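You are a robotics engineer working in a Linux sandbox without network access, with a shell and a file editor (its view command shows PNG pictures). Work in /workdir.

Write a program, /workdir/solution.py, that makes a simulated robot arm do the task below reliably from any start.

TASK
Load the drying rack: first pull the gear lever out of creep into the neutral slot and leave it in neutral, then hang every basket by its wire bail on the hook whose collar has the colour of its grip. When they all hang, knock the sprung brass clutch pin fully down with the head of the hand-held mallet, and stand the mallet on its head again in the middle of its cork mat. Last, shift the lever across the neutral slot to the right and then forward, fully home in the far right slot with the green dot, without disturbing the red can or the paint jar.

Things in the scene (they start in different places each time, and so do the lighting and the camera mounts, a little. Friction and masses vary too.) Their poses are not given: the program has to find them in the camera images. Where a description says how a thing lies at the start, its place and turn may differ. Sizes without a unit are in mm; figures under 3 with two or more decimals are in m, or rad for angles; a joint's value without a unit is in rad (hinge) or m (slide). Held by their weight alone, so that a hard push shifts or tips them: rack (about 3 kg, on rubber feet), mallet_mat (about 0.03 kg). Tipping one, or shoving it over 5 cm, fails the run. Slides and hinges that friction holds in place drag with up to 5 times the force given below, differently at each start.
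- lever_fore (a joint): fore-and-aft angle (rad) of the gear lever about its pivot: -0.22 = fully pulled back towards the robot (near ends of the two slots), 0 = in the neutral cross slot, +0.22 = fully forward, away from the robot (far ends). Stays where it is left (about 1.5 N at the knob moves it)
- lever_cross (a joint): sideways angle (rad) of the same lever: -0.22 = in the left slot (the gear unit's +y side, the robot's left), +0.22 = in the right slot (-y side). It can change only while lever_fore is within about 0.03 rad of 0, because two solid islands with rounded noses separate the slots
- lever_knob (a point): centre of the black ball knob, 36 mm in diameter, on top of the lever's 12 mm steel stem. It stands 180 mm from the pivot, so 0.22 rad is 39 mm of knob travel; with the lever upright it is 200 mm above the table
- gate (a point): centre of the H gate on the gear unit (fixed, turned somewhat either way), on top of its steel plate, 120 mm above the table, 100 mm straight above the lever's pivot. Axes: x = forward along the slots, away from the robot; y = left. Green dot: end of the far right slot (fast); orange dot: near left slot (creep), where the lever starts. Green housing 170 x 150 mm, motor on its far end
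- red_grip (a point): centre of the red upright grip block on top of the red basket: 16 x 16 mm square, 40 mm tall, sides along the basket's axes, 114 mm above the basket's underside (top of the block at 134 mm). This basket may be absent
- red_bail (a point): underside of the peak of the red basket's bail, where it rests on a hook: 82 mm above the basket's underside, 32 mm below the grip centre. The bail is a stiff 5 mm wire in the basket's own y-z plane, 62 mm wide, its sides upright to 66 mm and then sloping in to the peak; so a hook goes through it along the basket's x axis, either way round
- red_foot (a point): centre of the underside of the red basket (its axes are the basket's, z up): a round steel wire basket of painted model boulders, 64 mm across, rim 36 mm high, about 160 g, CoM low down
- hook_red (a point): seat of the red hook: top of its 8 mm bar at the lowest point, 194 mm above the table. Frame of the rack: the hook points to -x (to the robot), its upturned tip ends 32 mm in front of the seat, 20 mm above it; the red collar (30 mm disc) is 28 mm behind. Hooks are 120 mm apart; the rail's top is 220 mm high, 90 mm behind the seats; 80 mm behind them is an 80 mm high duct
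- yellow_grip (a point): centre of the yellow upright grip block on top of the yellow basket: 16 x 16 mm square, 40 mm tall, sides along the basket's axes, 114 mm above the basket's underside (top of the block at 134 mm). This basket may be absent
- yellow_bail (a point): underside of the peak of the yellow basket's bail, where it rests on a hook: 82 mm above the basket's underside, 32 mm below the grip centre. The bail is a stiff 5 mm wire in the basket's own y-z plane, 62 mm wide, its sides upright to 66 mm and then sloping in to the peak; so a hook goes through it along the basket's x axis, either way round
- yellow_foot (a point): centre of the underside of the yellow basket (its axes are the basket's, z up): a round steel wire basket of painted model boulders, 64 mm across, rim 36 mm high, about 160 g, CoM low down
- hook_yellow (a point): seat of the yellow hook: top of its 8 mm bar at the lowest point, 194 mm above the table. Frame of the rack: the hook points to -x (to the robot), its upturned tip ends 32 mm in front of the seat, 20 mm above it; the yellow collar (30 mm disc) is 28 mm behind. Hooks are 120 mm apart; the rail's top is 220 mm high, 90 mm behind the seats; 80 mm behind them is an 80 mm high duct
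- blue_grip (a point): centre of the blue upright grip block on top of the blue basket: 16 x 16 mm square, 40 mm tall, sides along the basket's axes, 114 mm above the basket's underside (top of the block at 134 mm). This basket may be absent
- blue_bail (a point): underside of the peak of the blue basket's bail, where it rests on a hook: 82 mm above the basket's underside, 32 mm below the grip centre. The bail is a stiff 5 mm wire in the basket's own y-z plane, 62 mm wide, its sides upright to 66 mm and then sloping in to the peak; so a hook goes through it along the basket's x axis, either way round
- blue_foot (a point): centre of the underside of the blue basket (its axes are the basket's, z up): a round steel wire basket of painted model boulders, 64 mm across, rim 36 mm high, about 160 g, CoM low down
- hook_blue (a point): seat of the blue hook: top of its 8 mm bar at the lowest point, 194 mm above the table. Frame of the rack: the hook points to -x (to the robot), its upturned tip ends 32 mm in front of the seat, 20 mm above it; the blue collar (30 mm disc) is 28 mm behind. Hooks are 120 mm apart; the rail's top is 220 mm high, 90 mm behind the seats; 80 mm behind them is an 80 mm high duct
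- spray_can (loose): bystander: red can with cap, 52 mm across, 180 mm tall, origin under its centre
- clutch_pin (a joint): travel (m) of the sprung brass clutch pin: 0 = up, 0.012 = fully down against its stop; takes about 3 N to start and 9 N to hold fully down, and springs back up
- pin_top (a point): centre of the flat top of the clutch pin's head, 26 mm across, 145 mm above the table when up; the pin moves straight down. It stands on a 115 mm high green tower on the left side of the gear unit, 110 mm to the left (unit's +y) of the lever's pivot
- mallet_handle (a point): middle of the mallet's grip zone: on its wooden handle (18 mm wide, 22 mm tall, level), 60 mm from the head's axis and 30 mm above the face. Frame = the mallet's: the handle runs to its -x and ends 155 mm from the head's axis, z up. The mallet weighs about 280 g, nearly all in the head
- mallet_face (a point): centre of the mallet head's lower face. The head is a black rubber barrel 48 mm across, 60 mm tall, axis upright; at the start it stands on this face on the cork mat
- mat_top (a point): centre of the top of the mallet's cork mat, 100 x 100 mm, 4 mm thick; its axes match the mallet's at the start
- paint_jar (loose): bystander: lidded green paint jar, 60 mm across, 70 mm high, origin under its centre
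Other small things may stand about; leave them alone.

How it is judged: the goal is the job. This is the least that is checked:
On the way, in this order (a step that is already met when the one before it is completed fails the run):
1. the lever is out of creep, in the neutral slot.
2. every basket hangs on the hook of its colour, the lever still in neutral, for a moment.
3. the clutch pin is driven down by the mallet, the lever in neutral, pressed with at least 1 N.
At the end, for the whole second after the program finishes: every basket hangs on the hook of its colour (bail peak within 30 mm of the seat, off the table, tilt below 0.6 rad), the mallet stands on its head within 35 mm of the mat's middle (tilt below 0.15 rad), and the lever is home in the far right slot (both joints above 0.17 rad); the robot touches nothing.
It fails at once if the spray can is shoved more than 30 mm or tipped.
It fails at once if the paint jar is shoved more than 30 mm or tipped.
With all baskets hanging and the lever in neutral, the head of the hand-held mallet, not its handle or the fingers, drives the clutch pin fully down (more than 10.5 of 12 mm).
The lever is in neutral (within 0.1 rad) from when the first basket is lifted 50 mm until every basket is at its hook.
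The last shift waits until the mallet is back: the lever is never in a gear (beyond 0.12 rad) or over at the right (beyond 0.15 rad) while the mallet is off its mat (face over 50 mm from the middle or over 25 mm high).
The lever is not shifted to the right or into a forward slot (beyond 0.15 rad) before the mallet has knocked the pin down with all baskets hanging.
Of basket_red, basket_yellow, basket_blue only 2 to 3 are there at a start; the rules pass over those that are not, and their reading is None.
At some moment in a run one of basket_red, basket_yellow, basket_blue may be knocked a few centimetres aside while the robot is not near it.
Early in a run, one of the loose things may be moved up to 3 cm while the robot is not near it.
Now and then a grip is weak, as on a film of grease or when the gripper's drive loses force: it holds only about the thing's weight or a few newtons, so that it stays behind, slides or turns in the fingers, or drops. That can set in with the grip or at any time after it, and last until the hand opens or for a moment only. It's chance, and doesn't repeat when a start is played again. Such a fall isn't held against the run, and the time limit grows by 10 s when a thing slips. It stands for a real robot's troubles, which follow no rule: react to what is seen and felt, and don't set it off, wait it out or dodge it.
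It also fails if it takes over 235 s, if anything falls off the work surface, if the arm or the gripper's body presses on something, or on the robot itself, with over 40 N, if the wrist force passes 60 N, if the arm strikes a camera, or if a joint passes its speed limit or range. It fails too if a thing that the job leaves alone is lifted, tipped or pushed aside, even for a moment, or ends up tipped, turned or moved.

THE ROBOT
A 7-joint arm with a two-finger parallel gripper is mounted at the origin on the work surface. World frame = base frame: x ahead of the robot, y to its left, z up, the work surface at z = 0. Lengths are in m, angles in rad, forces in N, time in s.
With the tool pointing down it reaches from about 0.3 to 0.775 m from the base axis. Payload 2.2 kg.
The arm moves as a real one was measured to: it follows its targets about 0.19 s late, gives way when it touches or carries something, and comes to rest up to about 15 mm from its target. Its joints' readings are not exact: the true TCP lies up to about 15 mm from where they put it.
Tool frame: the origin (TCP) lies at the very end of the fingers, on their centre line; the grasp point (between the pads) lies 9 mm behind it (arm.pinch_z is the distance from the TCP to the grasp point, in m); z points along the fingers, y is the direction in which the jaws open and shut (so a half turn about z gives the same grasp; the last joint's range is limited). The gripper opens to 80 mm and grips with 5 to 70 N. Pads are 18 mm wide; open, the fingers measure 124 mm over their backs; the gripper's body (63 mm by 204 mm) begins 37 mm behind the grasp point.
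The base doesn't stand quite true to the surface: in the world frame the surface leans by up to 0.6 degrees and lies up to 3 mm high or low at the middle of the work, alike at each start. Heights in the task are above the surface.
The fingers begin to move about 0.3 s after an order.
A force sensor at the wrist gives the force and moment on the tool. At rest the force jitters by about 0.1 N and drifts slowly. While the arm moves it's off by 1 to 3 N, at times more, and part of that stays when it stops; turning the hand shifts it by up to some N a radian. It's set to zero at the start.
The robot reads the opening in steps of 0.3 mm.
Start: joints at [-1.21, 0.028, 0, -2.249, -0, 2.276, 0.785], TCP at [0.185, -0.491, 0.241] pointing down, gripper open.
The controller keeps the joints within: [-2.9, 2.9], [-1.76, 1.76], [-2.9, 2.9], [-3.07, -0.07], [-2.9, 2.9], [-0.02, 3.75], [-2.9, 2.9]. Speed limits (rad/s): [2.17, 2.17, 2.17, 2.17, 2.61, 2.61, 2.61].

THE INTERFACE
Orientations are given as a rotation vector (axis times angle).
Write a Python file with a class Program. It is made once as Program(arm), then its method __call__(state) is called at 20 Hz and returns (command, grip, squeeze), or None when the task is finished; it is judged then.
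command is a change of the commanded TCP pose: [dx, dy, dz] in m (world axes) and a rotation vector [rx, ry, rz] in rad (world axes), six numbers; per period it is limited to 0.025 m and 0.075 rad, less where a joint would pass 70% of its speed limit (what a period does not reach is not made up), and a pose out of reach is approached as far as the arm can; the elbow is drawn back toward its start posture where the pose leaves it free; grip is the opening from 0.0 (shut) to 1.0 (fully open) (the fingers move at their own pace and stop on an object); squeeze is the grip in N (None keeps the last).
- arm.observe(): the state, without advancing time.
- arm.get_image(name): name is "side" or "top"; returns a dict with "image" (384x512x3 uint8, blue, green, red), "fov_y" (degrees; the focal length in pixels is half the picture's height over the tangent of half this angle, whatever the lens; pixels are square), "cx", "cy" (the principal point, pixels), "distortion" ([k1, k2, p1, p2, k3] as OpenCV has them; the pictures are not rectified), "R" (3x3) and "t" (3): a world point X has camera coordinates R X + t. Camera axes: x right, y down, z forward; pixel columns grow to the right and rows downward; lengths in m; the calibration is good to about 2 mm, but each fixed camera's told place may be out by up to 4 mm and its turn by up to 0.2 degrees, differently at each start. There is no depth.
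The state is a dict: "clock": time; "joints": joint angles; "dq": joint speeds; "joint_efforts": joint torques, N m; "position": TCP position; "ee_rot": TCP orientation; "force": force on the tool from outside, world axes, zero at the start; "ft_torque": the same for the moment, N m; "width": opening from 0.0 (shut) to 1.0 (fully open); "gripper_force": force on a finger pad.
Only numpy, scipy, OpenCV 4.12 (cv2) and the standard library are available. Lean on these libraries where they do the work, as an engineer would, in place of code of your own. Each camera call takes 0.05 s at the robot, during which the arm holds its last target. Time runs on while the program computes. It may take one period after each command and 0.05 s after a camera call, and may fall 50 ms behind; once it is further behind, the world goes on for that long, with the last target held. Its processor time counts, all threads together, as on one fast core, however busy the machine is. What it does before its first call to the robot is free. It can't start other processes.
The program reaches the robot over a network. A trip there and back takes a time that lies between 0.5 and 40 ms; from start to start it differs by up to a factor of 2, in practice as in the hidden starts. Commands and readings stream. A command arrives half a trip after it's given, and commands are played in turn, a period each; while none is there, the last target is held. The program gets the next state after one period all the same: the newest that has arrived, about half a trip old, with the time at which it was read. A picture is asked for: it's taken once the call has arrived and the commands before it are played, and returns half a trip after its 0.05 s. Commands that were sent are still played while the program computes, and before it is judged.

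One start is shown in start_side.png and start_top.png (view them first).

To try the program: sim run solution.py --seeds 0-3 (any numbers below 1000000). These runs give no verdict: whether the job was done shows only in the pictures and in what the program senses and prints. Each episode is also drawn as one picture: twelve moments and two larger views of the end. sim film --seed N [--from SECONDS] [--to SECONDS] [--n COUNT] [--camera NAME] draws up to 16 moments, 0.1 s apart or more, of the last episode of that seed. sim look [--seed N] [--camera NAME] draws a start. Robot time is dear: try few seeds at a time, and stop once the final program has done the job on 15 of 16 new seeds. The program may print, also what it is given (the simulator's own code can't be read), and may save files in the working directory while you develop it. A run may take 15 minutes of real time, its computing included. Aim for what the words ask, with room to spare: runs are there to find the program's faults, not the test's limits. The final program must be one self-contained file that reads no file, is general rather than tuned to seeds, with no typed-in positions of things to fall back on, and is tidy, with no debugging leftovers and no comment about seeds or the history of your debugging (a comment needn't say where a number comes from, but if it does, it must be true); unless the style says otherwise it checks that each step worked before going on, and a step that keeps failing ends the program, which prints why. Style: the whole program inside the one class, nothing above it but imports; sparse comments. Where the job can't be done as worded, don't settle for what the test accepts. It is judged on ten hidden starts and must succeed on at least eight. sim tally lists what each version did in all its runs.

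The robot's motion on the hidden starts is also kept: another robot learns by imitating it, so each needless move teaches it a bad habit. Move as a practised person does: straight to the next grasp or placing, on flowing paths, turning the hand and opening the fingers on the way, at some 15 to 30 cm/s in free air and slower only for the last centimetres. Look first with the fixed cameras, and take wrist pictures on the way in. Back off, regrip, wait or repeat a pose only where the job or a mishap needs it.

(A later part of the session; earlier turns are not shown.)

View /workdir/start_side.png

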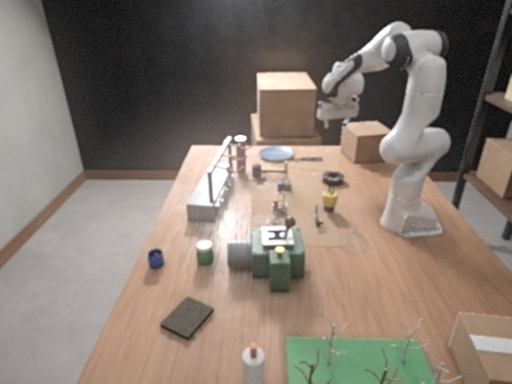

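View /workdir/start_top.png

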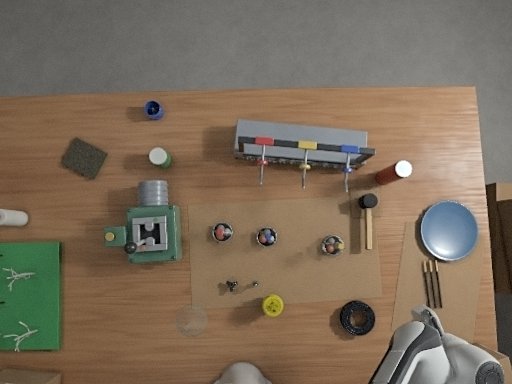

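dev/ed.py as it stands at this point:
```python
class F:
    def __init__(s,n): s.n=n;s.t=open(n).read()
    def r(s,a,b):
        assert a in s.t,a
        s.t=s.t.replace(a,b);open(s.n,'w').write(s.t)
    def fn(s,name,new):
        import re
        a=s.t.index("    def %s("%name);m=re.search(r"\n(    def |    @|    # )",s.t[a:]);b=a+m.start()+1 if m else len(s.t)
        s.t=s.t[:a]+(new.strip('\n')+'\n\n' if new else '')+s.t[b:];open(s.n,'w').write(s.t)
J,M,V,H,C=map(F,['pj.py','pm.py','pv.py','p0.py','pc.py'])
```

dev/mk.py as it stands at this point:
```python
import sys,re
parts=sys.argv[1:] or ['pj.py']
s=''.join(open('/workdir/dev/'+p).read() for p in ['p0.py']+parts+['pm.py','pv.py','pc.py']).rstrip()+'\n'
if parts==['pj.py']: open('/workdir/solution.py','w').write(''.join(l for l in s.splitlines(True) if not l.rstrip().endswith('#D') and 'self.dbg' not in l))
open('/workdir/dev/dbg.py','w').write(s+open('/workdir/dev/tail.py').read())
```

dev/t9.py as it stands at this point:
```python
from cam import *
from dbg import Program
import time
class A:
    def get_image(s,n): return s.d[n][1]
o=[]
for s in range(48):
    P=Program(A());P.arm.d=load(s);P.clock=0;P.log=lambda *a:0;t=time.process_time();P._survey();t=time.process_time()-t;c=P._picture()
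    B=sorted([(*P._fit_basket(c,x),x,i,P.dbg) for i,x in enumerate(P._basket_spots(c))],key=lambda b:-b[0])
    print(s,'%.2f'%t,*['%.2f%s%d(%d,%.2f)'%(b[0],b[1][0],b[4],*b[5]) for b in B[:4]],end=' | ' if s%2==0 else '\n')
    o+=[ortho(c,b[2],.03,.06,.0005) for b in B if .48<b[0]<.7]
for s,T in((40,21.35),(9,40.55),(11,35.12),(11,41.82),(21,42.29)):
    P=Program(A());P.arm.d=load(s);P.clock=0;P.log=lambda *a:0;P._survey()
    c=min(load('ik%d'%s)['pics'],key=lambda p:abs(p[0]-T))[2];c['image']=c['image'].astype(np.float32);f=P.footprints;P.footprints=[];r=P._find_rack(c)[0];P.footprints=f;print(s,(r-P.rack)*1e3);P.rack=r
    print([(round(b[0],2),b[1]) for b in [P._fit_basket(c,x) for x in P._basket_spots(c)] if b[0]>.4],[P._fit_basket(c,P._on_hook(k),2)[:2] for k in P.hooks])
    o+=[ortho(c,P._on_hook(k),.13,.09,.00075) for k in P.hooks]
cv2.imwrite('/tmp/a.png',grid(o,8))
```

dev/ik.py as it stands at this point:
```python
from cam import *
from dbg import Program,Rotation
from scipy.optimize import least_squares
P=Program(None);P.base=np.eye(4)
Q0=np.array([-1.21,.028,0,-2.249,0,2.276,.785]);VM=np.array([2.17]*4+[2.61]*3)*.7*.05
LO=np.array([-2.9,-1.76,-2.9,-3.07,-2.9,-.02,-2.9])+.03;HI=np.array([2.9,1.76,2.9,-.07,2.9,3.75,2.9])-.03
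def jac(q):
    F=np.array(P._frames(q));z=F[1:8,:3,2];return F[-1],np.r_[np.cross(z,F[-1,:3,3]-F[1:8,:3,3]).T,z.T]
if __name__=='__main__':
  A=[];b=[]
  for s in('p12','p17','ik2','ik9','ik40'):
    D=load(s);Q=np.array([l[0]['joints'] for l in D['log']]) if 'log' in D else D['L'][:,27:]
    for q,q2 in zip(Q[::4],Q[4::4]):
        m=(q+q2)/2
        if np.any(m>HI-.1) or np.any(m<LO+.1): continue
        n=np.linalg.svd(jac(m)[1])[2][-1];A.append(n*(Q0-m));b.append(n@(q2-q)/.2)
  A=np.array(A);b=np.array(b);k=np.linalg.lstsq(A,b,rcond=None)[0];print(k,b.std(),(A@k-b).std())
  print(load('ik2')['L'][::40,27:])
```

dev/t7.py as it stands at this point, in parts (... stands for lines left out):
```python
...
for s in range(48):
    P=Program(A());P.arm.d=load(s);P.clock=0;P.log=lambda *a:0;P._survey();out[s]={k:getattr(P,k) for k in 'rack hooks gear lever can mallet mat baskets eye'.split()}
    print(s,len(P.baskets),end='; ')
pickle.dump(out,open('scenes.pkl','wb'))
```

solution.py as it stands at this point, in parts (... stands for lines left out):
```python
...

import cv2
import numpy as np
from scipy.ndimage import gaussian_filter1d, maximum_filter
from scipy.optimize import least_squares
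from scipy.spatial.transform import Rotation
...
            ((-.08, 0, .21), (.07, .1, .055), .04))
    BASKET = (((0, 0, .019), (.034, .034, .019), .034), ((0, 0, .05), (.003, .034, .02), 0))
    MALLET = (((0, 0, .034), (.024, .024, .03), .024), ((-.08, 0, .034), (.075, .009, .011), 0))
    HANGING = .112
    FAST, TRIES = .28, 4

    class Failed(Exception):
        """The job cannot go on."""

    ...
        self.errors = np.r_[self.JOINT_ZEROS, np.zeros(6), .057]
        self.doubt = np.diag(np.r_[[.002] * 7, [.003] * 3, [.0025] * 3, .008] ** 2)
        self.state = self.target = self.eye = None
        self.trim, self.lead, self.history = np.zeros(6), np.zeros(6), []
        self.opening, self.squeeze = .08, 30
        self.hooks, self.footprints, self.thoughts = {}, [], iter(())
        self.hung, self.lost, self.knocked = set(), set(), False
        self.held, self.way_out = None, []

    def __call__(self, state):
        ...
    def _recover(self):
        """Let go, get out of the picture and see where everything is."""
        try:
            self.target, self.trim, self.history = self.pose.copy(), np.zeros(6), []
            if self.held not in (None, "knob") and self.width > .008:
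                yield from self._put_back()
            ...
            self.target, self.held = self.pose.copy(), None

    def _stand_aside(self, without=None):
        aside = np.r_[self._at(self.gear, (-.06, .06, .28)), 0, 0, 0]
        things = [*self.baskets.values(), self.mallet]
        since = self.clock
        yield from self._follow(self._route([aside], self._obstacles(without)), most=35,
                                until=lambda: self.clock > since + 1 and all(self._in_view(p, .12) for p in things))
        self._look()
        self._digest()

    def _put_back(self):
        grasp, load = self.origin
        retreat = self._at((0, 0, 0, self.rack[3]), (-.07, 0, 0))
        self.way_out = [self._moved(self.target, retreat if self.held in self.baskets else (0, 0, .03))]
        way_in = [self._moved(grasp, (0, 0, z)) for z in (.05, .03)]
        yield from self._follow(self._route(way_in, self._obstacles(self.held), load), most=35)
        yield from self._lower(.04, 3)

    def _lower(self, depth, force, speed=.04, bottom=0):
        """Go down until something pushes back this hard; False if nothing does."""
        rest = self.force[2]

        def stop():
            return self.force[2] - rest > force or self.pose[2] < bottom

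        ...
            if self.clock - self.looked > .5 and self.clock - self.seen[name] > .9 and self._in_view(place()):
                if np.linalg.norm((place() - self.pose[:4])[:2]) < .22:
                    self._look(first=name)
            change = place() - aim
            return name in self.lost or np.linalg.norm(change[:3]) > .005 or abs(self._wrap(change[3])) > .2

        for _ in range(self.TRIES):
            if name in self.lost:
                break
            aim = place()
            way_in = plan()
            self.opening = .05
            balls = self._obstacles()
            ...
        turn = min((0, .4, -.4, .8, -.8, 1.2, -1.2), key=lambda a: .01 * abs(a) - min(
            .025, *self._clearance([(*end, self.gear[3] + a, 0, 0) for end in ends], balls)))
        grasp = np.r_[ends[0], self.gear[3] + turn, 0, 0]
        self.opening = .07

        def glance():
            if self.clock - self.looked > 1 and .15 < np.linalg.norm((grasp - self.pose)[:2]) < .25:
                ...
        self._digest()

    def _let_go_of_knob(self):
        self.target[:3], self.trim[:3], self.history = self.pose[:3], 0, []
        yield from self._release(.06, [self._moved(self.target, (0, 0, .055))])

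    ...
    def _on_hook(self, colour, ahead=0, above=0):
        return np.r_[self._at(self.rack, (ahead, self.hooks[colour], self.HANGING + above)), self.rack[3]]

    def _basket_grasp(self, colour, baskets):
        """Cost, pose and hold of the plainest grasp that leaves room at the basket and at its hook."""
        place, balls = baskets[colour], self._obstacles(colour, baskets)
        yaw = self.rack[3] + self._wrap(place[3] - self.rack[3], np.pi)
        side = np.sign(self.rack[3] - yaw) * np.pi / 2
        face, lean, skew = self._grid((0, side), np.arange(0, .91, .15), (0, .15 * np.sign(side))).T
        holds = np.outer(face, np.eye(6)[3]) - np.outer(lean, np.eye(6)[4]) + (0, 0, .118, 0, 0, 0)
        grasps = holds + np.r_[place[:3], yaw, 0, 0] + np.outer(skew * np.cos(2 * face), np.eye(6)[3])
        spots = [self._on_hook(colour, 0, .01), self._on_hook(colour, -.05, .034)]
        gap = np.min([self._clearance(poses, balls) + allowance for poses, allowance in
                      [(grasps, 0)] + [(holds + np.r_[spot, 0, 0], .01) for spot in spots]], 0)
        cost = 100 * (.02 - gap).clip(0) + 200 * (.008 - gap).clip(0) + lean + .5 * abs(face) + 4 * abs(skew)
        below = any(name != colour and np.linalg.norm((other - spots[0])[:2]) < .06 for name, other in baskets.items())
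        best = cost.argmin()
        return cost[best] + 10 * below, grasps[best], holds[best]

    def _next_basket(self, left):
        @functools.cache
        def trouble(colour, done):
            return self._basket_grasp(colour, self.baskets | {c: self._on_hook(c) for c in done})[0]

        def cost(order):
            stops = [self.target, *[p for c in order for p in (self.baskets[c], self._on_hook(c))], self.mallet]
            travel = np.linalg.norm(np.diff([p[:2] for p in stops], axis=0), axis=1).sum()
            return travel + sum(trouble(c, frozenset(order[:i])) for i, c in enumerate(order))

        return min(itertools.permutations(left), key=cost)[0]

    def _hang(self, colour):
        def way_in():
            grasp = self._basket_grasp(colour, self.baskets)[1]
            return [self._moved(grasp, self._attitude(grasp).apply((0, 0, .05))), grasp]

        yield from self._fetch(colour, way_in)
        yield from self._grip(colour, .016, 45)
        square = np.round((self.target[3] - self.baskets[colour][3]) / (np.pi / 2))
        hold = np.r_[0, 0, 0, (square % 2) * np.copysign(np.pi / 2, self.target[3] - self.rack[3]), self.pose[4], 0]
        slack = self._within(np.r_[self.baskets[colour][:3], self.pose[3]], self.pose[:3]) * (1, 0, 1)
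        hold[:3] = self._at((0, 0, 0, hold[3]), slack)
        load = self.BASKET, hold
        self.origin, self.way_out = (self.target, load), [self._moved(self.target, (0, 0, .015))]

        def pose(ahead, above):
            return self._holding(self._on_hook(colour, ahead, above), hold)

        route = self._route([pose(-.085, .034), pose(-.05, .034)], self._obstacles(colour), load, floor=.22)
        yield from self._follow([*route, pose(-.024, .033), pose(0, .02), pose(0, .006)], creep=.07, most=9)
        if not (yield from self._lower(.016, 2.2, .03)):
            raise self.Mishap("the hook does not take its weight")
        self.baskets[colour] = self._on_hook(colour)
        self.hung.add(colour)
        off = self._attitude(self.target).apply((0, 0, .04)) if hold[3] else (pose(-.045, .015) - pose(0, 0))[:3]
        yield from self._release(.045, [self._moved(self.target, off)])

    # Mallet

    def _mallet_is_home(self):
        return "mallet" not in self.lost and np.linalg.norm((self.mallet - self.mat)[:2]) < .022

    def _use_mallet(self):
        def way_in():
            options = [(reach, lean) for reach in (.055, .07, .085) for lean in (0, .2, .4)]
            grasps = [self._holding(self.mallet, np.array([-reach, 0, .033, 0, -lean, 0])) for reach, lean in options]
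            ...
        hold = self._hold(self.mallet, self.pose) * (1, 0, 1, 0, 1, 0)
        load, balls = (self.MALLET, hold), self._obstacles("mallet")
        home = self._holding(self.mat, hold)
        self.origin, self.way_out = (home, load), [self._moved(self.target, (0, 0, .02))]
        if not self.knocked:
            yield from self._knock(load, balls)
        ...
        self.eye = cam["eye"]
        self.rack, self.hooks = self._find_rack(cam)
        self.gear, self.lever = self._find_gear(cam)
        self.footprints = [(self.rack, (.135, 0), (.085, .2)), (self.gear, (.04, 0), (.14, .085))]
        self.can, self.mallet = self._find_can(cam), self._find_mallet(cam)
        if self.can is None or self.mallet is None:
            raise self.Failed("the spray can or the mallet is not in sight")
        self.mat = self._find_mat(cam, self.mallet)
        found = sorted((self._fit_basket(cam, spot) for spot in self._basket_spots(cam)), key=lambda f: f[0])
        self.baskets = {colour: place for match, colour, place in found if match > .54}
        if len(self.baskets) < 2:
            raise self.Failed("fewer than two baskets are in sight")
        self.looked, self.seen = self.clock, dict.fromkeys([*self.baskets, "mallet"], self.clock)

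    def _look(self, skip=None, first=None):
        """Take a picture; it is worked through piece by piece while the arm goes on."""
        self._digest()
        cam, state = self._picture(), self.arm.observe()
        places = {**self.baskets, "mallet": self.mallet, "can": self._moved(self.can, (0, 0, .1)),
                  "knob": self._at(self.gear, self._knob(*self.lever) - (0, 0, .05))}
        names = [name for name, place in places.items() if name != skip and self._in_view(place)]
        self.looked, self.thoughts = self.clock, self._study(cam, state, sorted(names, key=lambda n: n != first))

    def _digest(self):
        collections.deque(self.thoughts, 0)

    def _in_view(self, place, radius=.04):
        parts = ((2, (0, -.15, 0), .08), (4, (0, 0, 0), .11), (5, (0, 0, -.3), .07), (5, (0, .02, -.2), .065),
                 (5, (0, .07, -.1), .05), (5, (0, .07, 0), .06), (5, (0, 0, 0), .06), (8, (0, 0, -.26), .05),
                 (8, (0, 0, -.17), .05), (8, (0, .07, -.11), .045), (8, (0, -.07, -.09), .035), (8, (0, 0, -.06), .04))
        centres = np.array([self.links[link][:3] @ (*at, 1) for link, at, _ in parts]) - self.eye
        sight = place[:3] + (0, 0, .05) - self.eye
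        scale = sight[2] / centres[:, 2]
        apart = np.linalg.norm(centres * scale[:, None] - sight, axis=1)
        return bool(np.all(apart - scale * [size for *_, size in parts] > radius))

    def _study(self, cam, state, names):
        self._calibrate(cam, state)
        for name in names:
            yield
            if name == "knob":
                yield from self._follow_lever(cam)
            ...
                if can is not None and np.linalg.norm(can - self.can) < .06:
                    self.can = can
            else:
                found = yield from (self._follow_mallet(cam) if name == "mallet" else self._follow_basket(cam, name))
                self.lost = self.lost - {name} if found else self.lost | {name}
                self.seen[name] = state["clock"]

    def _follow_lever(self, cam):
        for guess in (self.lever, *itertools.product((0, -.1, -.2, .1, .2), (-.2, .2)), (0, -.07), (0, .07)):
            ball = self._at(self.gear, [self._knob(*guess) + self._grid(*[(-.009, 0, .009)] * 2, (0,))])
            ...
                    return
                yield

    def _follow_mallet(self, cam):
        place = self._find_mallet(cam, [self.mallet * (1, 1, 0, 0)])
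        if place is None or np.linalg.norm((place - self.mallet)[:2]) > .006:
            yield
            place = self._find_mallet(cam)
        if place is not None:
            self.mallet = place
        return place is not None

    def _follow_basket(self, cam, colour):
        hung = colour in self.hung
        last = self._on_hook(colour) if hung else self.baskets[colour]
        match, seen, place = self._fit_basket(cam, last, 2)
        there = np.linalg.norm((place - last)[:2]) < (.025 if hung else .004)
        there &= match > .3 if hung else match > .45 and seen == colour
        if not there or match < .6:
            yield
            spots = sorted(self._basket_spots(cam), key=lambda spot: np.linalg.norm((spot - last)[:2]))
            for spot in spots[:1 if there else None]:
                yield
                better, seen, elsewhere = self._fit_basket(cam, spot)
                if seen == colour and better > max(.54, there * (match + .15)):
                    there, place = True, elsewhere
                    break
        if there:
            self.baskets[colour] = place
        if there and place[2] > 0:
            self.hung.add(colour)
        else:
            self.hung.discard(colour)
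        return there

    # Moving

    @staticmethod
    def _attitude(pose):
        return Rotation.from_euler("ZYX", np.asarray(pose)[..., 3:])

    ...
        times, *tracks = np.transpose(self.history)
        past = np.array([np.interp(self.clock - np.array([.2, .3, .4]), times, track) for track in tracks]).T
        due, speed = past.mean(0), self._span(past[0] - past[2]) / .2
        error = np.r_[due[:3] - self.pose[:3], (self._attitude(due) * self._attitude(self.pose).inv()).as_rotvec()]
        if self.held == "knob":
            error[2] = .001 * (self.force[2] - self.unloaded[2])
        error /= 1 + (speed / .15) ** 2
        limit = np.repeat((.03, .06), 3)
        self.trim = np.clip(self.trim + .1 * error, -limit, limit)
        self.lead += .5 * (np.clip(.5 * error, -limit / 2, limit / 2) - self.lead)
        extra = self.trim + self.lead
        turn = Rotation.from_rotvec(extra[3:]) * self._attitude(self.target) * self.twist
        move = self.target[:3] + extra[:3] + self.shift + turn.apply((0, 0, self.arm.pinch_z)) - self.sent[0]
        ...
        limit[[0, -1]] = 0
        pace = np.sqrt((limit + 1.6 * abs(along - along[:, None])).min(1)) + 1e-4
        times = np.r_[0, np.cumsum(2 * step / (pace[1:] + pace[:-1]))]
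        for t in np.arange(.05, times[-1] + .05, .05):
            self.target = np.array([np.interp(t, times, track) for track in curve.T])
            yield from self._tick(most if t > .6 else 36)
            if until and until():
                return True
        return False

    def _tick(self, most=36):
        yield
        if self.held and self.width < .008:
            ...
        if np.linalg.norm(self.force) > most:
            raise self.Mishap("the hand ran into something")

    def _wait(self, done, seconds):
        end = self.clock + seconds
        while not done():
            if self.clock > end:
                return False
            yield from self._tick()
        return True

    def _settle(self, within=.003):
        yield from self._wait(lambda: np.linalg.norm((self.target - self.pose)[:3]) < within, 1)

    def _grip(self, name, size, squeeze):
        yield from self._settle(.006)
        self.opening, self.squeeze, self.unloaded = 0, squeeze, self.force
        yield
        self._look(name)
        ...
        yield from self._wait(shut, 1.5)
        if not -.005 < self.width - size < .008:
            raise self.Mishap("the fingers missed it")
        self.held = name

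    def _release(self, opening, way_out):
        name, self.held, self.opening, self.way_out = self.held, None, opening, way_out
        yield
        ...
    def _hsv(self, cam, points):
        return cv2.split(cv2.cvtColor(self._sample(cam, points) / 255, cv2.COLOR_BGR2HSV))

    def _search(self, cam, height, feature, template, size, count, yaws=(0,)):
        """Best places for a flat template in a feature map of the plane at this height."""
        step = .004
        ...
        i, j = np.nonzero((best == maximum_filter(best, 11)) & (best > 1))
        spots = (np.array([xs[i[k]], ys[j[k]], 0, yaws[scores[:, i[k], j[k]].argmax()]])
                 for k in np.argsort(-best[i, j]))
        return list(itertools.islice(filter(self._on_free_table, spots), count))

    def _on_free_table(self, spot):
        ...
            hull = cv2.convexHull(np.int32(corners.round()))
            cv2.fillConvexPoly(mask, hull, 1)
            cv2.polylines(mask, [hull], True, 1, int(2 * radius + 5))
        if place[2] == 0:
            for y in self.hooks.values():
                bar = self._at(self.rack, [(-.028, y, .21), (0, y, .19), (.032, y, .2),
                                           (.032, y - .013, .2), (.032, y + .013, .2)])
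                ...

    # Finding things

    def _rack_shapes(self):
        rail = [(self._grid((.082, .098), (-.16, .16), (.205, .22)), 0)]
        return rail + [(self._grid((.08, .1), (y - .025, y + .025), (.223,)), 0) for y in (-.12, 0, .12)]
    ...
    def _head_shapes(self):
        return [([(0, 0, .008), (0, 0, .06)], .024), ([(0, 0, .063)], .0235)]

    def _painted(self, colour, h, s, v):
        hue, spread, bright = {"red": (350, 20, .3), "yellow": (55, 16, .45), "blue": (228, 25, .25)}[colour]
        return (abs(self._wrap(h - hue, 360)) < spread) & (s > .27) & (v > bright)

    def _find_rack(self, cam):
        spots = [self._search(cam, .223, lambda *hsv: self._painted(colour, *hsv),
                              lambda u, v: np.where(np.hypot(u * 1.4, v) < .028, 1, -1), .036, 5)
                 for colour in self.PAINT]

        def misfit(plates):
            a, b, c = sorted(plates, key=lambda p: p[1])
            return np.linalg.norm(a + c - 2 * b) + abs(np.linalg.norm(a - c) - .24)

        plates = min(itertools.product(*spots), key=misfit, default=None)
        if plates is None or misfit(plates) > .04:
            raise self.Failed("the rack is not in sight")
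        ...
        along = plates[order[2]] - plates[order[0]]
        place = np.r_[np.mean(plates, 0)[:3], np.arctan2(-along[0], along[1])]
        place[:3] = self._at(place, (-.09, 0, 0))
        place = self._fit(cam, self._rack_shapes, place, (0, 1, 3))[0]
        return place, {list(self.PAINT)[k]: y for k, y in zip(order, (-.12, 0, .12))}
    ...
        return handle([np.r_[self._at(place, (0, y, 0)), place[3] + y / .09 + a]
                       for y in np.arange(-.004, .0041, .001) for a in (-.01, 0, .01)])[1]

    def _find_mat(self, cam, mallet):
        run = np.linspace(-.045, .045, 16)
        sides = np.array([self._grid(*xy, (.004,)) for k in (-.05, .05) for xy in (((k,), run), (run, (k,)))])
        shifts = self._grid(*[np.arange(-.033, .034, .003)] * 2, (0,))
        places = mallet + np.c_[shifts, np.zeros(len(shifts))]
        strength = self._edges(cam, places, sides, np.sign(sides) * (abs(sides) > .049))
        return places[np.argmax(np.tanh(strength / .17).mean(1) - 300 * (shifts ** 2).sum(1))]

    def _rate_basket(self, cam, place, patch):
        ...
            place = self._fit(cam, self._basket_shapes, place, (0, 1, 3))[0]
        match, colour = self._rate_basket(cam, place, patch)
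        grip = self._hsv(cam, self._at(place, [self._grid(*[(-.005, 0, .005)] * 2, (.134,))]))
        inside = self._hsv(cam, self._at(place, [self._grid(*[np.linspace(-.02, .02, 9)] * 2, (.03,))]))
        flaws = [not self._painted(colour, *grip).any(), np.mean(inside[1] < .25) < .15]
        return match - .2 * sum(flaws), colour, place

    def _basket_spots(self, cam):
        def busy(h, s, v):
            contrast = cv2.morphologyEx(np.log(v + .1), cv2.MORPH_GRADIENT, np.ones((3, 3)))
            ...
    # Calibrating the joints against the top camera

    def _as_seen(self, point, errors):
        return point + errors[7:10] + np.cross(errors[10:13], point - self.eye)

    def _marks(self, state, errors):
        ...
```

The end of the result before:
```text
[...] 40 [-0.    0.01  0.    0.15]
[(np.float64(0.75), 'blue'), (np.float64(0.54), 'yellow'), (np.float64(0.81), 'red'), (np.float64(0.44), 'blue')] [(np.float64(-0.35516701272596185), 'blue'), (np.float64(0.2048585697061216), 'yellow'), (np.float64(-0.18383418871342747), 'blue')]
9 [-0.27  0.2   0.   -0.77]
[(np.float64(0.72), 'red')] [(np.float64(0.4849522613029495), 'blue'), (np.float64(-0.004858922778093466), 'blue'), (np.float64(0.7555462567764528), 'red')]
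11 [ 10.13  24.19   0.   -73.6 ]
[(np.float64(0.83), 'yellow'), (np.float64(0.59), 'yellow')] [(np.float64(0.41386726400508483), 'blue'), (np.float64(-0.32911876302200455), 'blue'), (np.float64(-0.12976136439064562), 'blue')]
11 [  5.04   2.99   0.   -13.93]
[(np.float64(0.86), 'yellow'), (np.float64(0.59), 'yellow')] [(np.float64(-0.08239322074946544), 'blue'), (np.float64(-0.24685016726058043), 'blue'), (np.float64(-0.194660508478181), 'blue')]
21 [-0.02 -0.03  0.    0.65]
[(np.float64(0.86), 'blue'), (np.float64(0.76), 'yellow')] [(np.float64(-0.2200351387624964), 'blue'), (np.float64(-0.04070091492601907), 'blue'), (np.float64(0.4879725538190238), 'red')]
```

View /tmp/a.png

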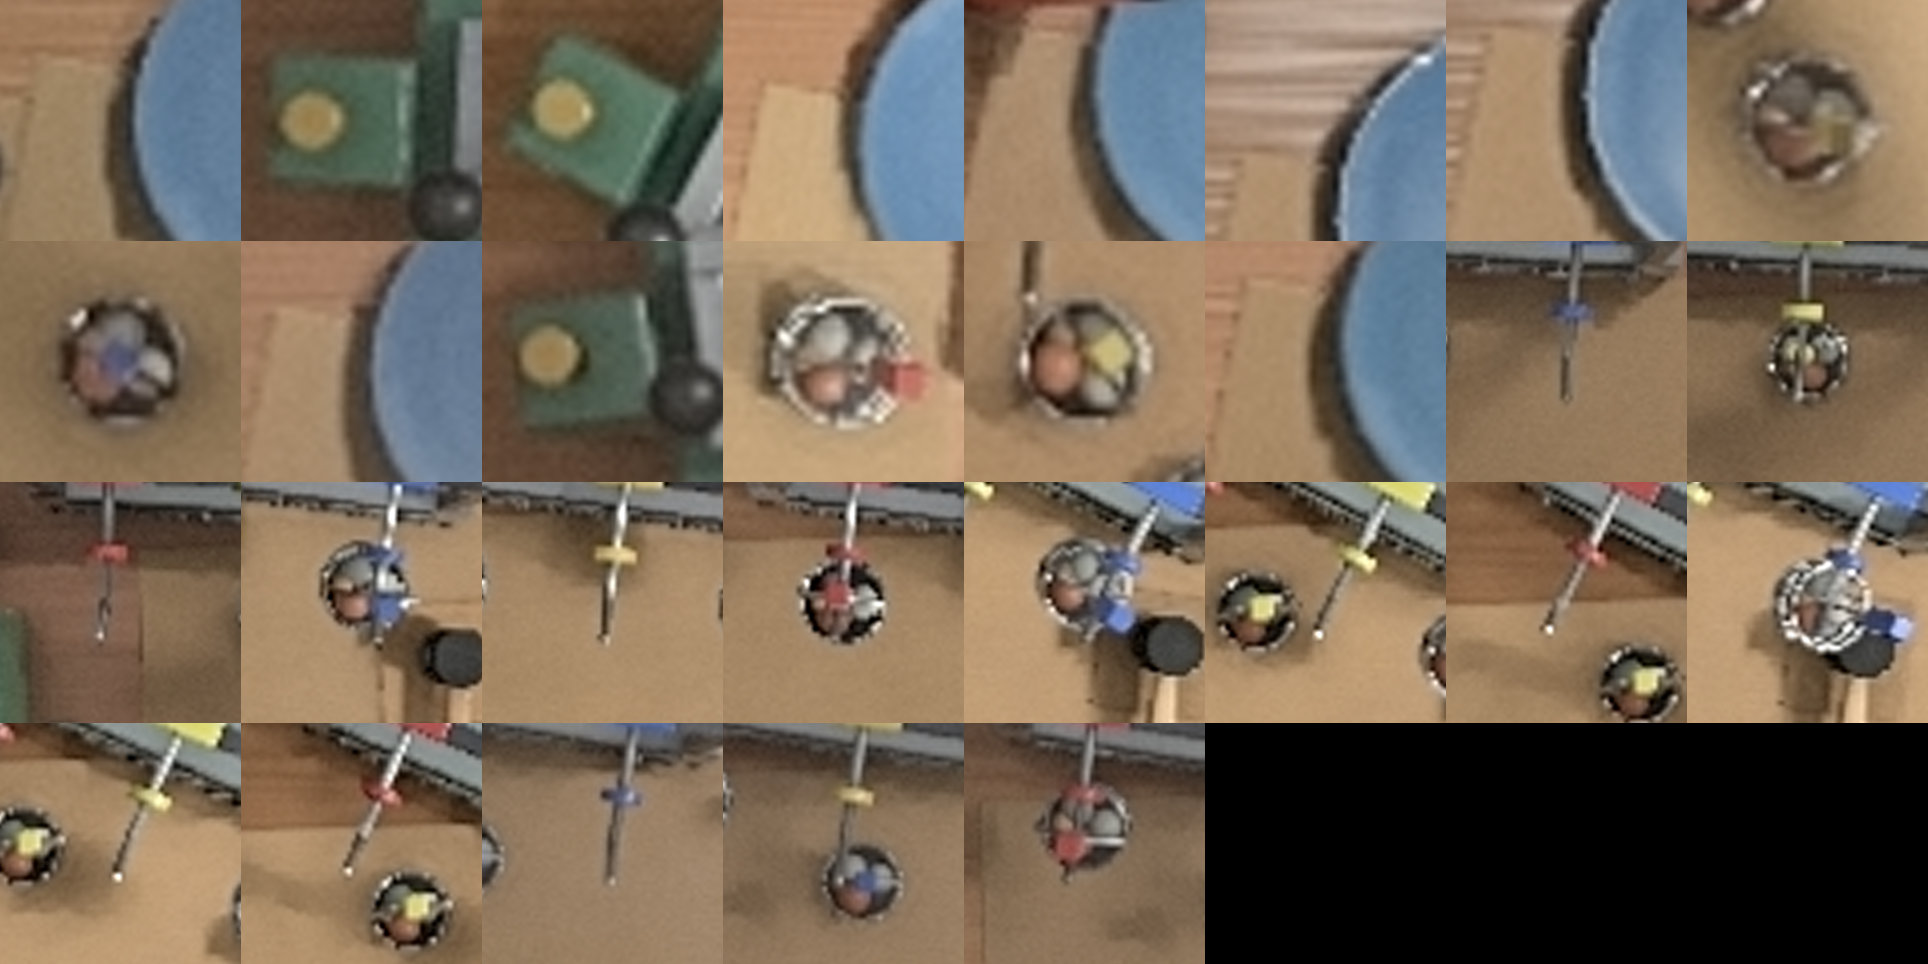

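```bash
cd /workdir/dev; export OMP_NUM_THREADS=1; python3 - <<'E'
from ed import *
V.r('''        inside = self._hsv(cam, self._at(place, [self._grid(*[np.linspace(-.02, .02, 9)] * 2, (.03,))]))
        flaws = [not self._painted(colour, *grip).any(), np.mean(inside[1] < .25) < .15]
        self.dbg = self._painted(colour, *grip).sum(), np.mean(inside[1] < .25)
        return match - .2 * sum(flaws), colour, place
''','''        h, s, _ = self._contents(cam, place)
        flaws = (not self._painted(colour, *grip, .15).any(), not .05 < np.mean(s < .25) < .92,
                 np.mean((abs(h - 170) < 90) & (s > .3)) > .35)
        self.dbg = self._painted(colour, *grip, .15).sum(), np.mean((abs(h - 170) < 90) & (s > .3))
        return match - .2 * sum(flaws), colour, place

    def _contents(self, cam, basket):
        return self._hsv(cam, self._at(basket, [self._grid(*[np.linspace(-.022, .022, 9)] * 2, (.03,))]))
''')
V.r("def _painted(self, colour, h, s, v):","def _painted(self, colour, h, s, v, vivid=.27):");V.r("(s > .27) & (v > bright)","(s > vivid) & (v > bright)")
V.r("size, count, yaws=(0,)):","size, count, yaws=(0,), anywhere=False):")
V.r("filter(self._on_free_table, spots)","spots if anywhere else filter(self._on_free_table, spots)")
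V.r('''        spots = [self._search(cam, .223, lambda *hsv: self._painted(colour, *hsv),
                              lambda u, v: np.where(np.hypot(u * 1.4, v) < .028, 1, -1), .036, 5)
                 for colour in self.PAINT]

''','')
V.r("itertools.product(*spots)","itertools.product(*[self._plates(cam, c) for c in self.PAINT])")
V.r("    def _find_rack(",'''    def _plates(self, cam, colour):
        return self._search(cam, .223, functools.partial(self._painted, colour),
                            lambda u, v: np.where(np.hypot(u * 1.4, v) < .028, 1, -1), .036, 5, anywhere=True)

    def _find_rack(''')
V.fn('_rack_shapes','''
    def _rack_shapes(self, hooks=(-.12, 0, .12)):
        rail = [(self._grid((.082, .098), (y - .045, y + .045), (.205, .22)), 0) for y in hooks]
        return rail + [(self._grid((.08, .1), (y - .025, y + .025), (.223,)), 0) for y in hooks]
''')
V.r("        if place[2] == 0:\n","        if place[2] + np.max(shapes[-1][0], 0)[2] < .15:\n")
V.r("def _find_mat(self, cam, mallet):","def _find_mat(self, cam, *likely):")
V.r("places = mallet + np.c_","places = likely[0] + np.c_")
V.r("        return places[np.argmax(np.tanh(strength / .17).mean(1) - 300 * (shifts ** 2).sum(1))]","        astray = np.min([((places - place)[:, :2] ** 2).sum(1) for place in likely], 0)\n        return places[np.argmax(np.tanh(strength / .17).mean(1) - 300 * astray)]")
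J.r("(self.gear, (.04, 0), (.14, .085))]","(self.gear, (.04, 0), (.14, .085)),\n                           (self.gear, (0, .13), (.07, .07))]")
J.r("if match > .54}","if match > .55}")
J.fn('_look','''
    def _look(self, skip=None, first=None):
        """Take a picture; it is worked through piece by piece while the arm goes on."""
        self._digest()
        cam, state = self._picture(), self.arm.observe()
        names = [name for name in (*self.baskets, "mallet", "knob", "can") if name != skip and self._shows(name)]
        plates = [c for c, y in self.hooks.items() if self._in_view(self._at(self.rack, (.09, y, .22)), .03)]
        self.looked = self.clock
        self.thoughts = self._study(cam, state, plates, sorted(names, key=lambda name: name != first))
''')
J.r('''    def _in_view(self, place, radius=.04):
''','''    def _shows(self, name, spare=0):
        if name == "mallet":
            return all(self._in_view(self._at(self.mallet, (x, 0, .05)), .03 + spare) for x in (0, -.07, -.14))
        if name == "knob":
            return self._in_view(self._at(self.gear, self._knob(*self.lever)), .03 + spare)
        place, height = (self.can, .14) if name == "can" else (self.baskets[name], .05)
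        return self._in_view(self._at(place, (0, 0, height)), .04 + spare)

    def _in_view(self, point, radius):
        """Whether the arm, taken as balls on its links, leaves this spot open to the top camera."""
''')
J.r("place[:3] + (0, 0, .05) - self.eye","point - self.eye")
J.r('''names):
        self._calibrate(cam, state)
''','''plates, names):
        self._calibrate(cam, state)
        yield
        self._follow_rack(cam, plates)
''')
J.r("    def _follow_lever(",'''    def _follow_rack(self, cam, colours):
        shifts = {}
        for colour in colours:
            last = self._at(self.rack, (.09, self.hooks[colour], 0))
            shifts.update({self.hooks[colour]: spot[:3] - last for spot in self._plates(cam, colour)[::-1]
                           if np.linalg.norm(spot[:3] - last) < .045})
        if len(shifts) > 1:
            guess = self._moved(self.rack, np.median(list(shifts.values()), 0))
            place = self._fit(cam, lambda: self._rack_shapes(shifts), guess, (0, 1, 3))[0]
            if self._span(place - self.rack) > .003:
                self.log("rack moved", (place - self.rack) * 1e3)  #D
                self.rack[:] = place

    def _follow_lever(''')
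J.fn('_follow_mallet','''
    def _follow_mallet(self, cam):
        dropped = "mallet" in self.lost
        place = self._find_mallet(cam, [self.mallet * (1, 1, 0, 0)])
        if place is None or np.linalg.norm((place - self.mallet)[:2]) > .006:
            yield
            place = self._find_mallet(cam)
            self.log("mallet moved", None if place is None else (place - self.mallet) * 1e3)  #D
        if place is None or not dropped and np.linalg.norm((place - self.mallet)[:2]) > .06:
            return not dropped
        if not self.hung and np.linalg.norm((place - self.mallet)[:2]) > .006:
            self.mat = self._find_mat(cam, self.mat, self.mat + place - self.mallet)
        self.mallet = place
        return True
''')
J.fn('_follow_basket','''
    def _follow_basket(self, cam, colour):
        hung = colour in self.hung
        last = self._on_hook(colour) if hung else self.baskets[colour]
        match, seen, place = self._fit_basket(cam, last, 2)
        self.log("see", colour, seen, match, (place - last) * 1e3)  #D
        if seen == colour and match > .6 and np.linalg.norm((place - last)[:2]) < (.025 if hung else .004):
            self.baskets[colour] = last if hung else place
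            return True
        # A swinging basket fits badly, but still fills the space under its hook.
        swinging = hung and np.mean(self._contents(cam, last)[1] < .25) > .3
        yield
        spots = sorted(self._basket_spots(cam), key=lambda spot: np.linalg.norm((spot - last)[:2]))
        for spot in spots[:1 if swinging else None]:
            yield
            match, seen, place = self._fit_basket(cam, spot)
            if seen == colour and match > (.72 if swinging else .52):
                self.log("found", colour, match, (place - last) * 1e3)  #D
                self.baskets[colour] = place
                self.hung.discard(colour)
                return True
        if not swinging:
            self.misses[colour] += 1
            if self.misses[colour] > 2:
                self.hung.discard(colour)
        return colour in self.hung
''')
H.r("        self.held, self.way_out = None, []","        self.misses = collections.Counter()\n        self.held, self.way_out = None, []")
J.r("            self.baskets[colour] = last if hung else place\n","            self.baskets[colour], self.misses[colour] = last if hung else place, 0\n")
J.r('''        things = [*self.baskets.values(), self.mallet]
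        since = self.clock
        yield from self._follow(self._route([aside], self._obstacles(without)), most=35,
                                until=lambda: self.clock > since + 1 and all(self._in_view(p, .12) for p in things))
''','''        things = [name for name in (*self.baskets, "mallet") if name == self.wanted or name in self.lost] or ["knob"]
        spare = .3 if self.lost else .06
        yield from self._follow(self._route([aside], self._obstacles(without)), most=25,
                                until=lambda: all(self._shows(name, spare) for name in things))
        yield from self._settle(.015)
''')
J.r("        for _ in range(self.TRIES):\n            if name in self.lost","        self.wanted = name\n        for _ in range(self.TRIES):\n            if name in self.lost")
J.r("        self.opening = .07\n","        self.opening, self.wanted = .07, \"knob\"\n")
J.r("(-.06, .06, .28)","(-.1, .12, .28)")
J.r('''            change = place() - aim
            return name in self.lost or np.linalg.norm(change[:3]) > .005 or abs(self._wrap(change[3])) > .2
''','''            change = place() - aim
            return (name in self.lost or np.linalg.norm(change[:3]) > .005 or abs(self._wrap(change[3])) > .2
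                    or self._span(self.rack - rack) > .005)
''')
J.r("            aim = place()\n","            aim, rack = place(), self.rack.copy()\n")
J.fn('_basket_grasp','''
    def _basket_grasp(self, colour, baskets):
        """Cost and pose of the plainest grasp with room at the basket and at its hook.

        Under the hooks the hand leans back, and pinches the grip askew to stay parallel to the rail.
        """
        place, balls = baskets[colour], self._obstacles(colour, baskets)
        hook = self._on_hook(colour, 0, .13)
        below = any(name != colour and np.linalg.norm((other - hook)[:2]) < .07 for name, other in baskets.items())
        yaw = self.rack[3] + self._wrap(place[3] - self.rack[3], np.pi)
        faces = 0, np.copysign(np.pi / 2, self.rack[3] - yaw)
        for options in ([(0,)] * 3 + [(.118,)],
                        (faces, np.arange(0, .8, .11), np.arange(-.6, .61, .15), (.11, .118, .124))):
            face, lean, skew, height = self._grid(*options).T
            turn, zero = yaw + face + skew, np.zeros(len(face))
            grasps = np.c_[place[:2] - .004 * lean[:, None] * np.c_[np.cos(turn), np.sin(turn)],
                           height, turn, -lean, zero]
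            hangs = np.r_[hook, 0, 0] + np.c_[zero, zero, zero, face + .75 * skew, -lean.clip(0, self.LEAN), zero]
            gap = np.minimum(self._clearance(grasps, balls), self._clearance(hangs, balls) + .006)
            steep = (lean - .25).clip(0) * (abs(turn - np.arctan2(place[1], place[0])) + 2 * abs(face))
            cost = (100 * (.015 - gap).clip(0) + 300 * (.007 - gap).clip(0) + 40 * abs(height - .118)
                    + lean + 3 * lean ** 2 + 4 * steep + .5 * abs(face) + abs(skew) + 2 * skew ** 2)
            best = cost.argmin()
            if cost[best] < .01:
                break
        self.dbg = gap[best] * 1e3, face[best], lean[best], skew[best], height[best] * 1e3
        return cost[best] + 10 * below, grasps[best]

    def _threshold(self, grasp, balls):
        """The pose from which to enter a grasp: above it if there is room, else behind it."""
        offsets = (.05 * np.sin(grasp[4]), .05), (-.035, .035), (-.05, .025), (-.07, .025), (-.09, .025)
        options = [np.r_[self._at(grasp, (x, 0, z)), grasp[3], max(grasp[4], -self.LEAN), 0] for x, z in offsets]
        gaps = [self._clearance(np.linspace(grasp, pose, 6), balls) for pose in options]
        return options[np.argmax([min(*gap[1:], gap[0] - .001, gap[-1] - .006, .015) for gap in gaps])]
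''')
J.fn('_hang','''
    def _hang(self, colour):
        def way_in():
            grasp = self._basket_grasp(colour, self.baskets)[1]
            self.log("grasp", *self.dbg)  #D
            return [self._threshold(grasp, self._obstacles(colour)), grasp]

        def pose(ahead, above):
            return np.r_[self._on_hook(colour, ahead, above + .082)[:3] + from_peak, attitude]

        yield from self._fetch(colour, way_in)
        yield from self._grip(colour, .016, 45)
        place, balls = self.baskets[colour], self._obstacles(colour)
        turn = self.pose[3] - self.rack[3] - self._wrap(place[3] - self.rack[3], np.pi)
        skew = self._wrap(turn, np.pi / 2)
        face, skew = turn - skew, skew * (self.width > .0168)
        slack = self._within(np.r_[place[:3], self.pose[3]], self.pose[:3]) * (1, 0, 1)
        hold = np.r_[self._at((0, 0, 0, face + skew), slack), face + skew, self.pose[4], 0]
        attitude = self.rack[3] + face + .75 * skew, max(hold[4], -self.LEAN), 0
        from_peak = (Rotation.from_euler("ZYX", attitude) * self._attitude(hold).inv()).apply(hold[:3] - (0, 0, .082))
        load, threshold = (self.BASKET, hold), self._threshold(self.target, balls)
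        self.origin, self.way_out = ([threshold, self.target], load), [threshold]
        route = self._route([pose(-.08, .034), pose(-.05, .034)], balls, load, floor=.22)
        yield from self._follow([*route, pose(-.024, .033), pose(0, .02), pose(0, .006)], creep=.07, most=9)
        self.log("in", (self.pose - self.target) * 1e3, self.force)  #D
        if not (yield from self._lower(.016, 2.2, .03)):
            raise self.Mishap("the hook does not take its weight")
        self.log("seat", (self.pose - pose(0, 0)) * 1e3, self.force, self.width * 1e3)  #D
        self.baskets[colour], self.misses[colour] = self._on_hook(colour), 0
        self.hung.add(colour)
        off = (0, 0, .04) if abs(face) > 1 else (-.04, 0, .015)
        yield from self._release(.045, [np.r_[self._at(self.target, off), self.target[3:]]])
''')
J.fn('_put_back','''
    def _put_back(self):
        (threshold, grasp), load = self.origin
        retreat = self._at((0, 0, 0, self.rack[3]), (-1, 0, 0))
        ahead, _, height = self._within(self.rack, self.pose[:3])
        self.way_out = []
        if self.held in self.baskets and ahead > -.06 and height > .2:
            rise = np.array([0, 0, .264 - height]) * (ahead > -.025)
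            self.way_out = [self._moved(self.target, rise + back * retreat) for back in (.015, ahead + .085)]
        route = self._route([threshold, self._moved(grasp, (0, 0, .006))], self._obstacles(self.held), load)
        yield from self._follow(route, creep=.03, most=25)
        yield from self._lower(.012, 2)
''')
J.r("self.origin, self.way_out = (home, load), [","self.origin = [self._moved(home, (0, 0, .06)), home], load\n        self.way_out = [")
J.r("self.target, self.trim, self.history = self.pose.copy(), np.zeros(6), []","self._relax()")
J.r("self.target[:3], self.trim[:3], self.history = self.pose[:3], 0, []","self._relax()")
H.r("    HANGING = .112\n","    HANGING = .112\n    # Leaning back further than this, the wrist is close to singular except near the table.\n    LEAN = .33\n")
H.r("self.trim, self.lead, self.history = np.zeros(6), np.zeros(6), []","self.trim = self.easy_trim = self.lead = np.zeros(6)\n        self.history = []")
M.r('''        limit = np.repeat((.03, .06), 3)
        self.trim = np.clip(self.trim + .1 * error, -limit, limit)
        self.lead += .5 * (np.clip(.5 * error, -limit / 2, limit / 2) - self.lead)
''','''        limit = np.repeat((.025, .06), 3)
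        error = error.clip(-limit, limit)
        self.trim, self.lead = self.trim + .1 * error, .5 * self.lead + .25 * error
        if np.linalg.norm(self.force) < 4 and self.held != "knob":
            self.easy_trim = self.trim
''')
M.r('''        for t in np.arange(.05, times[-1] + .05, .05):
            self.target = np.array([np.interp(t, times, track) for track in curve.T])
''','''        t, path = 0, interp1d(times, curve, axis=0, bounds_error=False, fill_value=curve[-1])
        while t < times[-1]:
            t += .05 / np.clip(self._joint_load(path(t + .05)) / .45, 1, 5)
            self.target = path(t)
''')
M.r("    def _tick(",'''    def _difference(self, pose, other):
        return np.r_[pose[:3] - other[:3], (self._attitude(pose) * self._attitude(other).inv()).as_rotvec()]

    def _joint_load(self, pose):
        """Share of its speed limit that the busiest joint needs for the step from the target to this pose."""
        joints = self.state["joints"]
        for change in (self._difference(self.target, self.pose), self._difference(pose, self.target)):
            frames = np.array(self._frames(joints))
            axes = frames[1:8, :3, 2]
            step = np.linalg.lstsq(np.c_[np.cross(axes, frames[8, :3, 3] - frames[1:8, :3, 3]), axes].T, change)[0]
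            joints = joints + step
        return abs(step / .05 / np.repeat((2.17, 2.61), (4, 3))).max()

    def _relax(self):
        self.target, self.trim, self.history = self.pose.copy(), self.easy_trim, []

    def _tick(''')
M.r("error = np.r_[due[:3] - self.pose[:3], (self._attitude(due) * self._attitude(self.pose).inv()).as_rotvec()]","error = self._difference(due, self.pose)")
M.r("        yield from self._wait(lambda: np.linalg.norm((self.target - self.pose)[:3]) < within, 1)","        return (yield from self._wait(lambda: np.linalg.norm((self.target - self.pose)[:3]) < within, 2, 10))")
M.r("def _settle(self, within=.003)","def _settle(self, within)")
M.r("def _wait(self, done, seconds):","def _wait(self, done, seconds, most=36):");M.r("yield from self._tick()","yield from self._tick(most)");M.r("_tick(self, most=36)","_tick(self, most)")
M.r("        yield from self._settle(.006)\n","        if not (yield from self._settle(.006)):\n            raise self.Mishap(\"the hand does not get there\")\n")
M.r("        self.held = name\n","        self.held = name\n        self._digest()\n")
H.r("from scipy.ndimage","from scipy.interpolate import interp1d\nfrom scipy.ndimage")
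E
python3 mk.py; python3 t9.py | grep -oE "0\.(4[5-9]|[56][0-9])[rby][0-9]+" | sort | tr '\n' ' '; echo; python3 t7.py >/dev/null
cat > dry.py <<'E'
from ik import *
import time
S=pickle.load(open('scenes.pkl','rb'))
class D(Program):
    def log(s,*a):
        if a[0]=='grasp' and len(a)>2: s.o+=' G[%.0f f%.0f l%.2f s%.2f h%.0f]'%a[1:]
        if a[0]=='route' and a[-1]>3: s.o+=' R(%.0f,%.0f)'%a[-2:]
    def _follow(s,poses,*a,**k):
        c,al=s._curve([s.target,*poses],.01);m=0
        for a,b in zip(c,c[1:]):
            T,J=jac(s.q);R=s._attitude(b)*Rotation.from_rotvec([np.pi,0,0]);e=np.r_[b[:3]+R.apply((0,0,.0088))-T[:3,3],(R*Rotation.from_matrix(T[:3,:3]).inv()).as_rotvec()]
            n=np.linalg.svd(J)[2][-1];d=np.linalg.pinv(J)@e+n*(n@((Q0-s.q)*[0,1,1,1,.3,.3,0]))*.03;s.q=s.q+d;s.Q.append(s.q);m=max(m,abs(d).max())
        s.m.append(m);s.len+=al[-1];s.target=c[-1].copy();s.pose=c[-1].copy();return False;yield
    def _grip(s,n,*a): s.width=.018;s.held=n;return;yield
    def _lower(s,d,f,*a):
        if f>10: s.pose[2]-=.018;s.target=s.pose.copy()
        return True;yield
    def _wait(s,*a): return True;yield
    def _look(s,*a): pass
    def _survey(s): pass
for s,d in S.items():
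    p=D(None);p.__dict__.update(d);p.q=Q0.copy();p.Q=[];p.m=[];p.len=0;p.o='';p.clock=0;p.force=np.zeros(3);p.state={'ft_torque':0};p.target=p.pose=np.array([.185,-.491,.25,-1.21,0,0]);t=time.process_time()
    import io,contextlib
    with contextlib.redirect_stdout(io.StringIO()): list(p.job)
    Q=np.array(p.Q);print(s,'len %.1f dq %.2f q4 %.2f q5 %.1f q6 %.2f q7 %.1f'%(p.len,max(p.m),Q[:,3].min(),abs(Q[:,4]).max(),Q[:,5].max(),abs(Q[:,6]).max()),p.o.replace(' f0 l0.00 s0.00 h118',''))
E
python3 dry.py
```

```text
0.45b5 0.45b6 0.45b7 0.50b10 0.50b7 0.51b10 0.51b6 0.52b9 0.53b7 0.55b11 0.66y5 0.69r1 
Traceback (most recent call last):
  File "/workdir/dev/dry.py", line 24, in <module>
    with contextlib.redirect_stdout(io.StringIO()): list(p.job)
                                                    ~~~~^^^^^^^
  File "/workdir/dev/dbg.py", line 80, in _job
    while step := self._next_step():
                  ~~~~~~~~~~~~~~~^^
  File "/workdir/dev/dbg.py", line 99, in _next_step
    colour = self._next_basket(left)
  File "/workdir/dev/dbg.py", line 297, in _next_basket
    return min(itertools.permutations(left), key=cost)[0]
           ~~~^^^^^^^^^^^^^^^^^^^^^^^^^^^^^^^^^^^^^^^^
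  File "/workdir/dev/dbg.py", line 295, in cost
    return travel + sum(trouble(c, frozenset(order[:i])) for i, c in enumerate(order))
                    ~~~^^^^^^^^^^^^^^^^^^^^^^^^^^^^^^^^^^^^^^^^^^^^^^^^^^^^^^^^^^^^^^^
  File "/workdir/dev/dbg.py", line 295, in <genexpr>
    return travel + sum(trouble(c, frozenset(order[:i])) for i, c in enumerate(order))
                        ~~~~~~~^^^^^^^^^^^^^^^^^^^^^^^^^
  File "/workdir/dev/dbg.py", line 290, in trouble
    return self._basket_grasp(colour, self.baskets | {c: self._on_hook(c) for c in done})[0]
           ~~~~~~~~~~~~~~~~~~^^^^^^^^^^^^^^^^^^^^^^^^^^^^^^^^^^^^^^^^^^^^^^^^^^^^^^^^^^^^
  File "/workdir/dev/dbg.py", line 265, in _basket_grasp
    face, lean, skew, height = self._grid(*options).T
                               ~~~~~~~~~~^^^^^^^^^^
TypeError: Program._grid() takes 3 positional arguments but 4 were given
```

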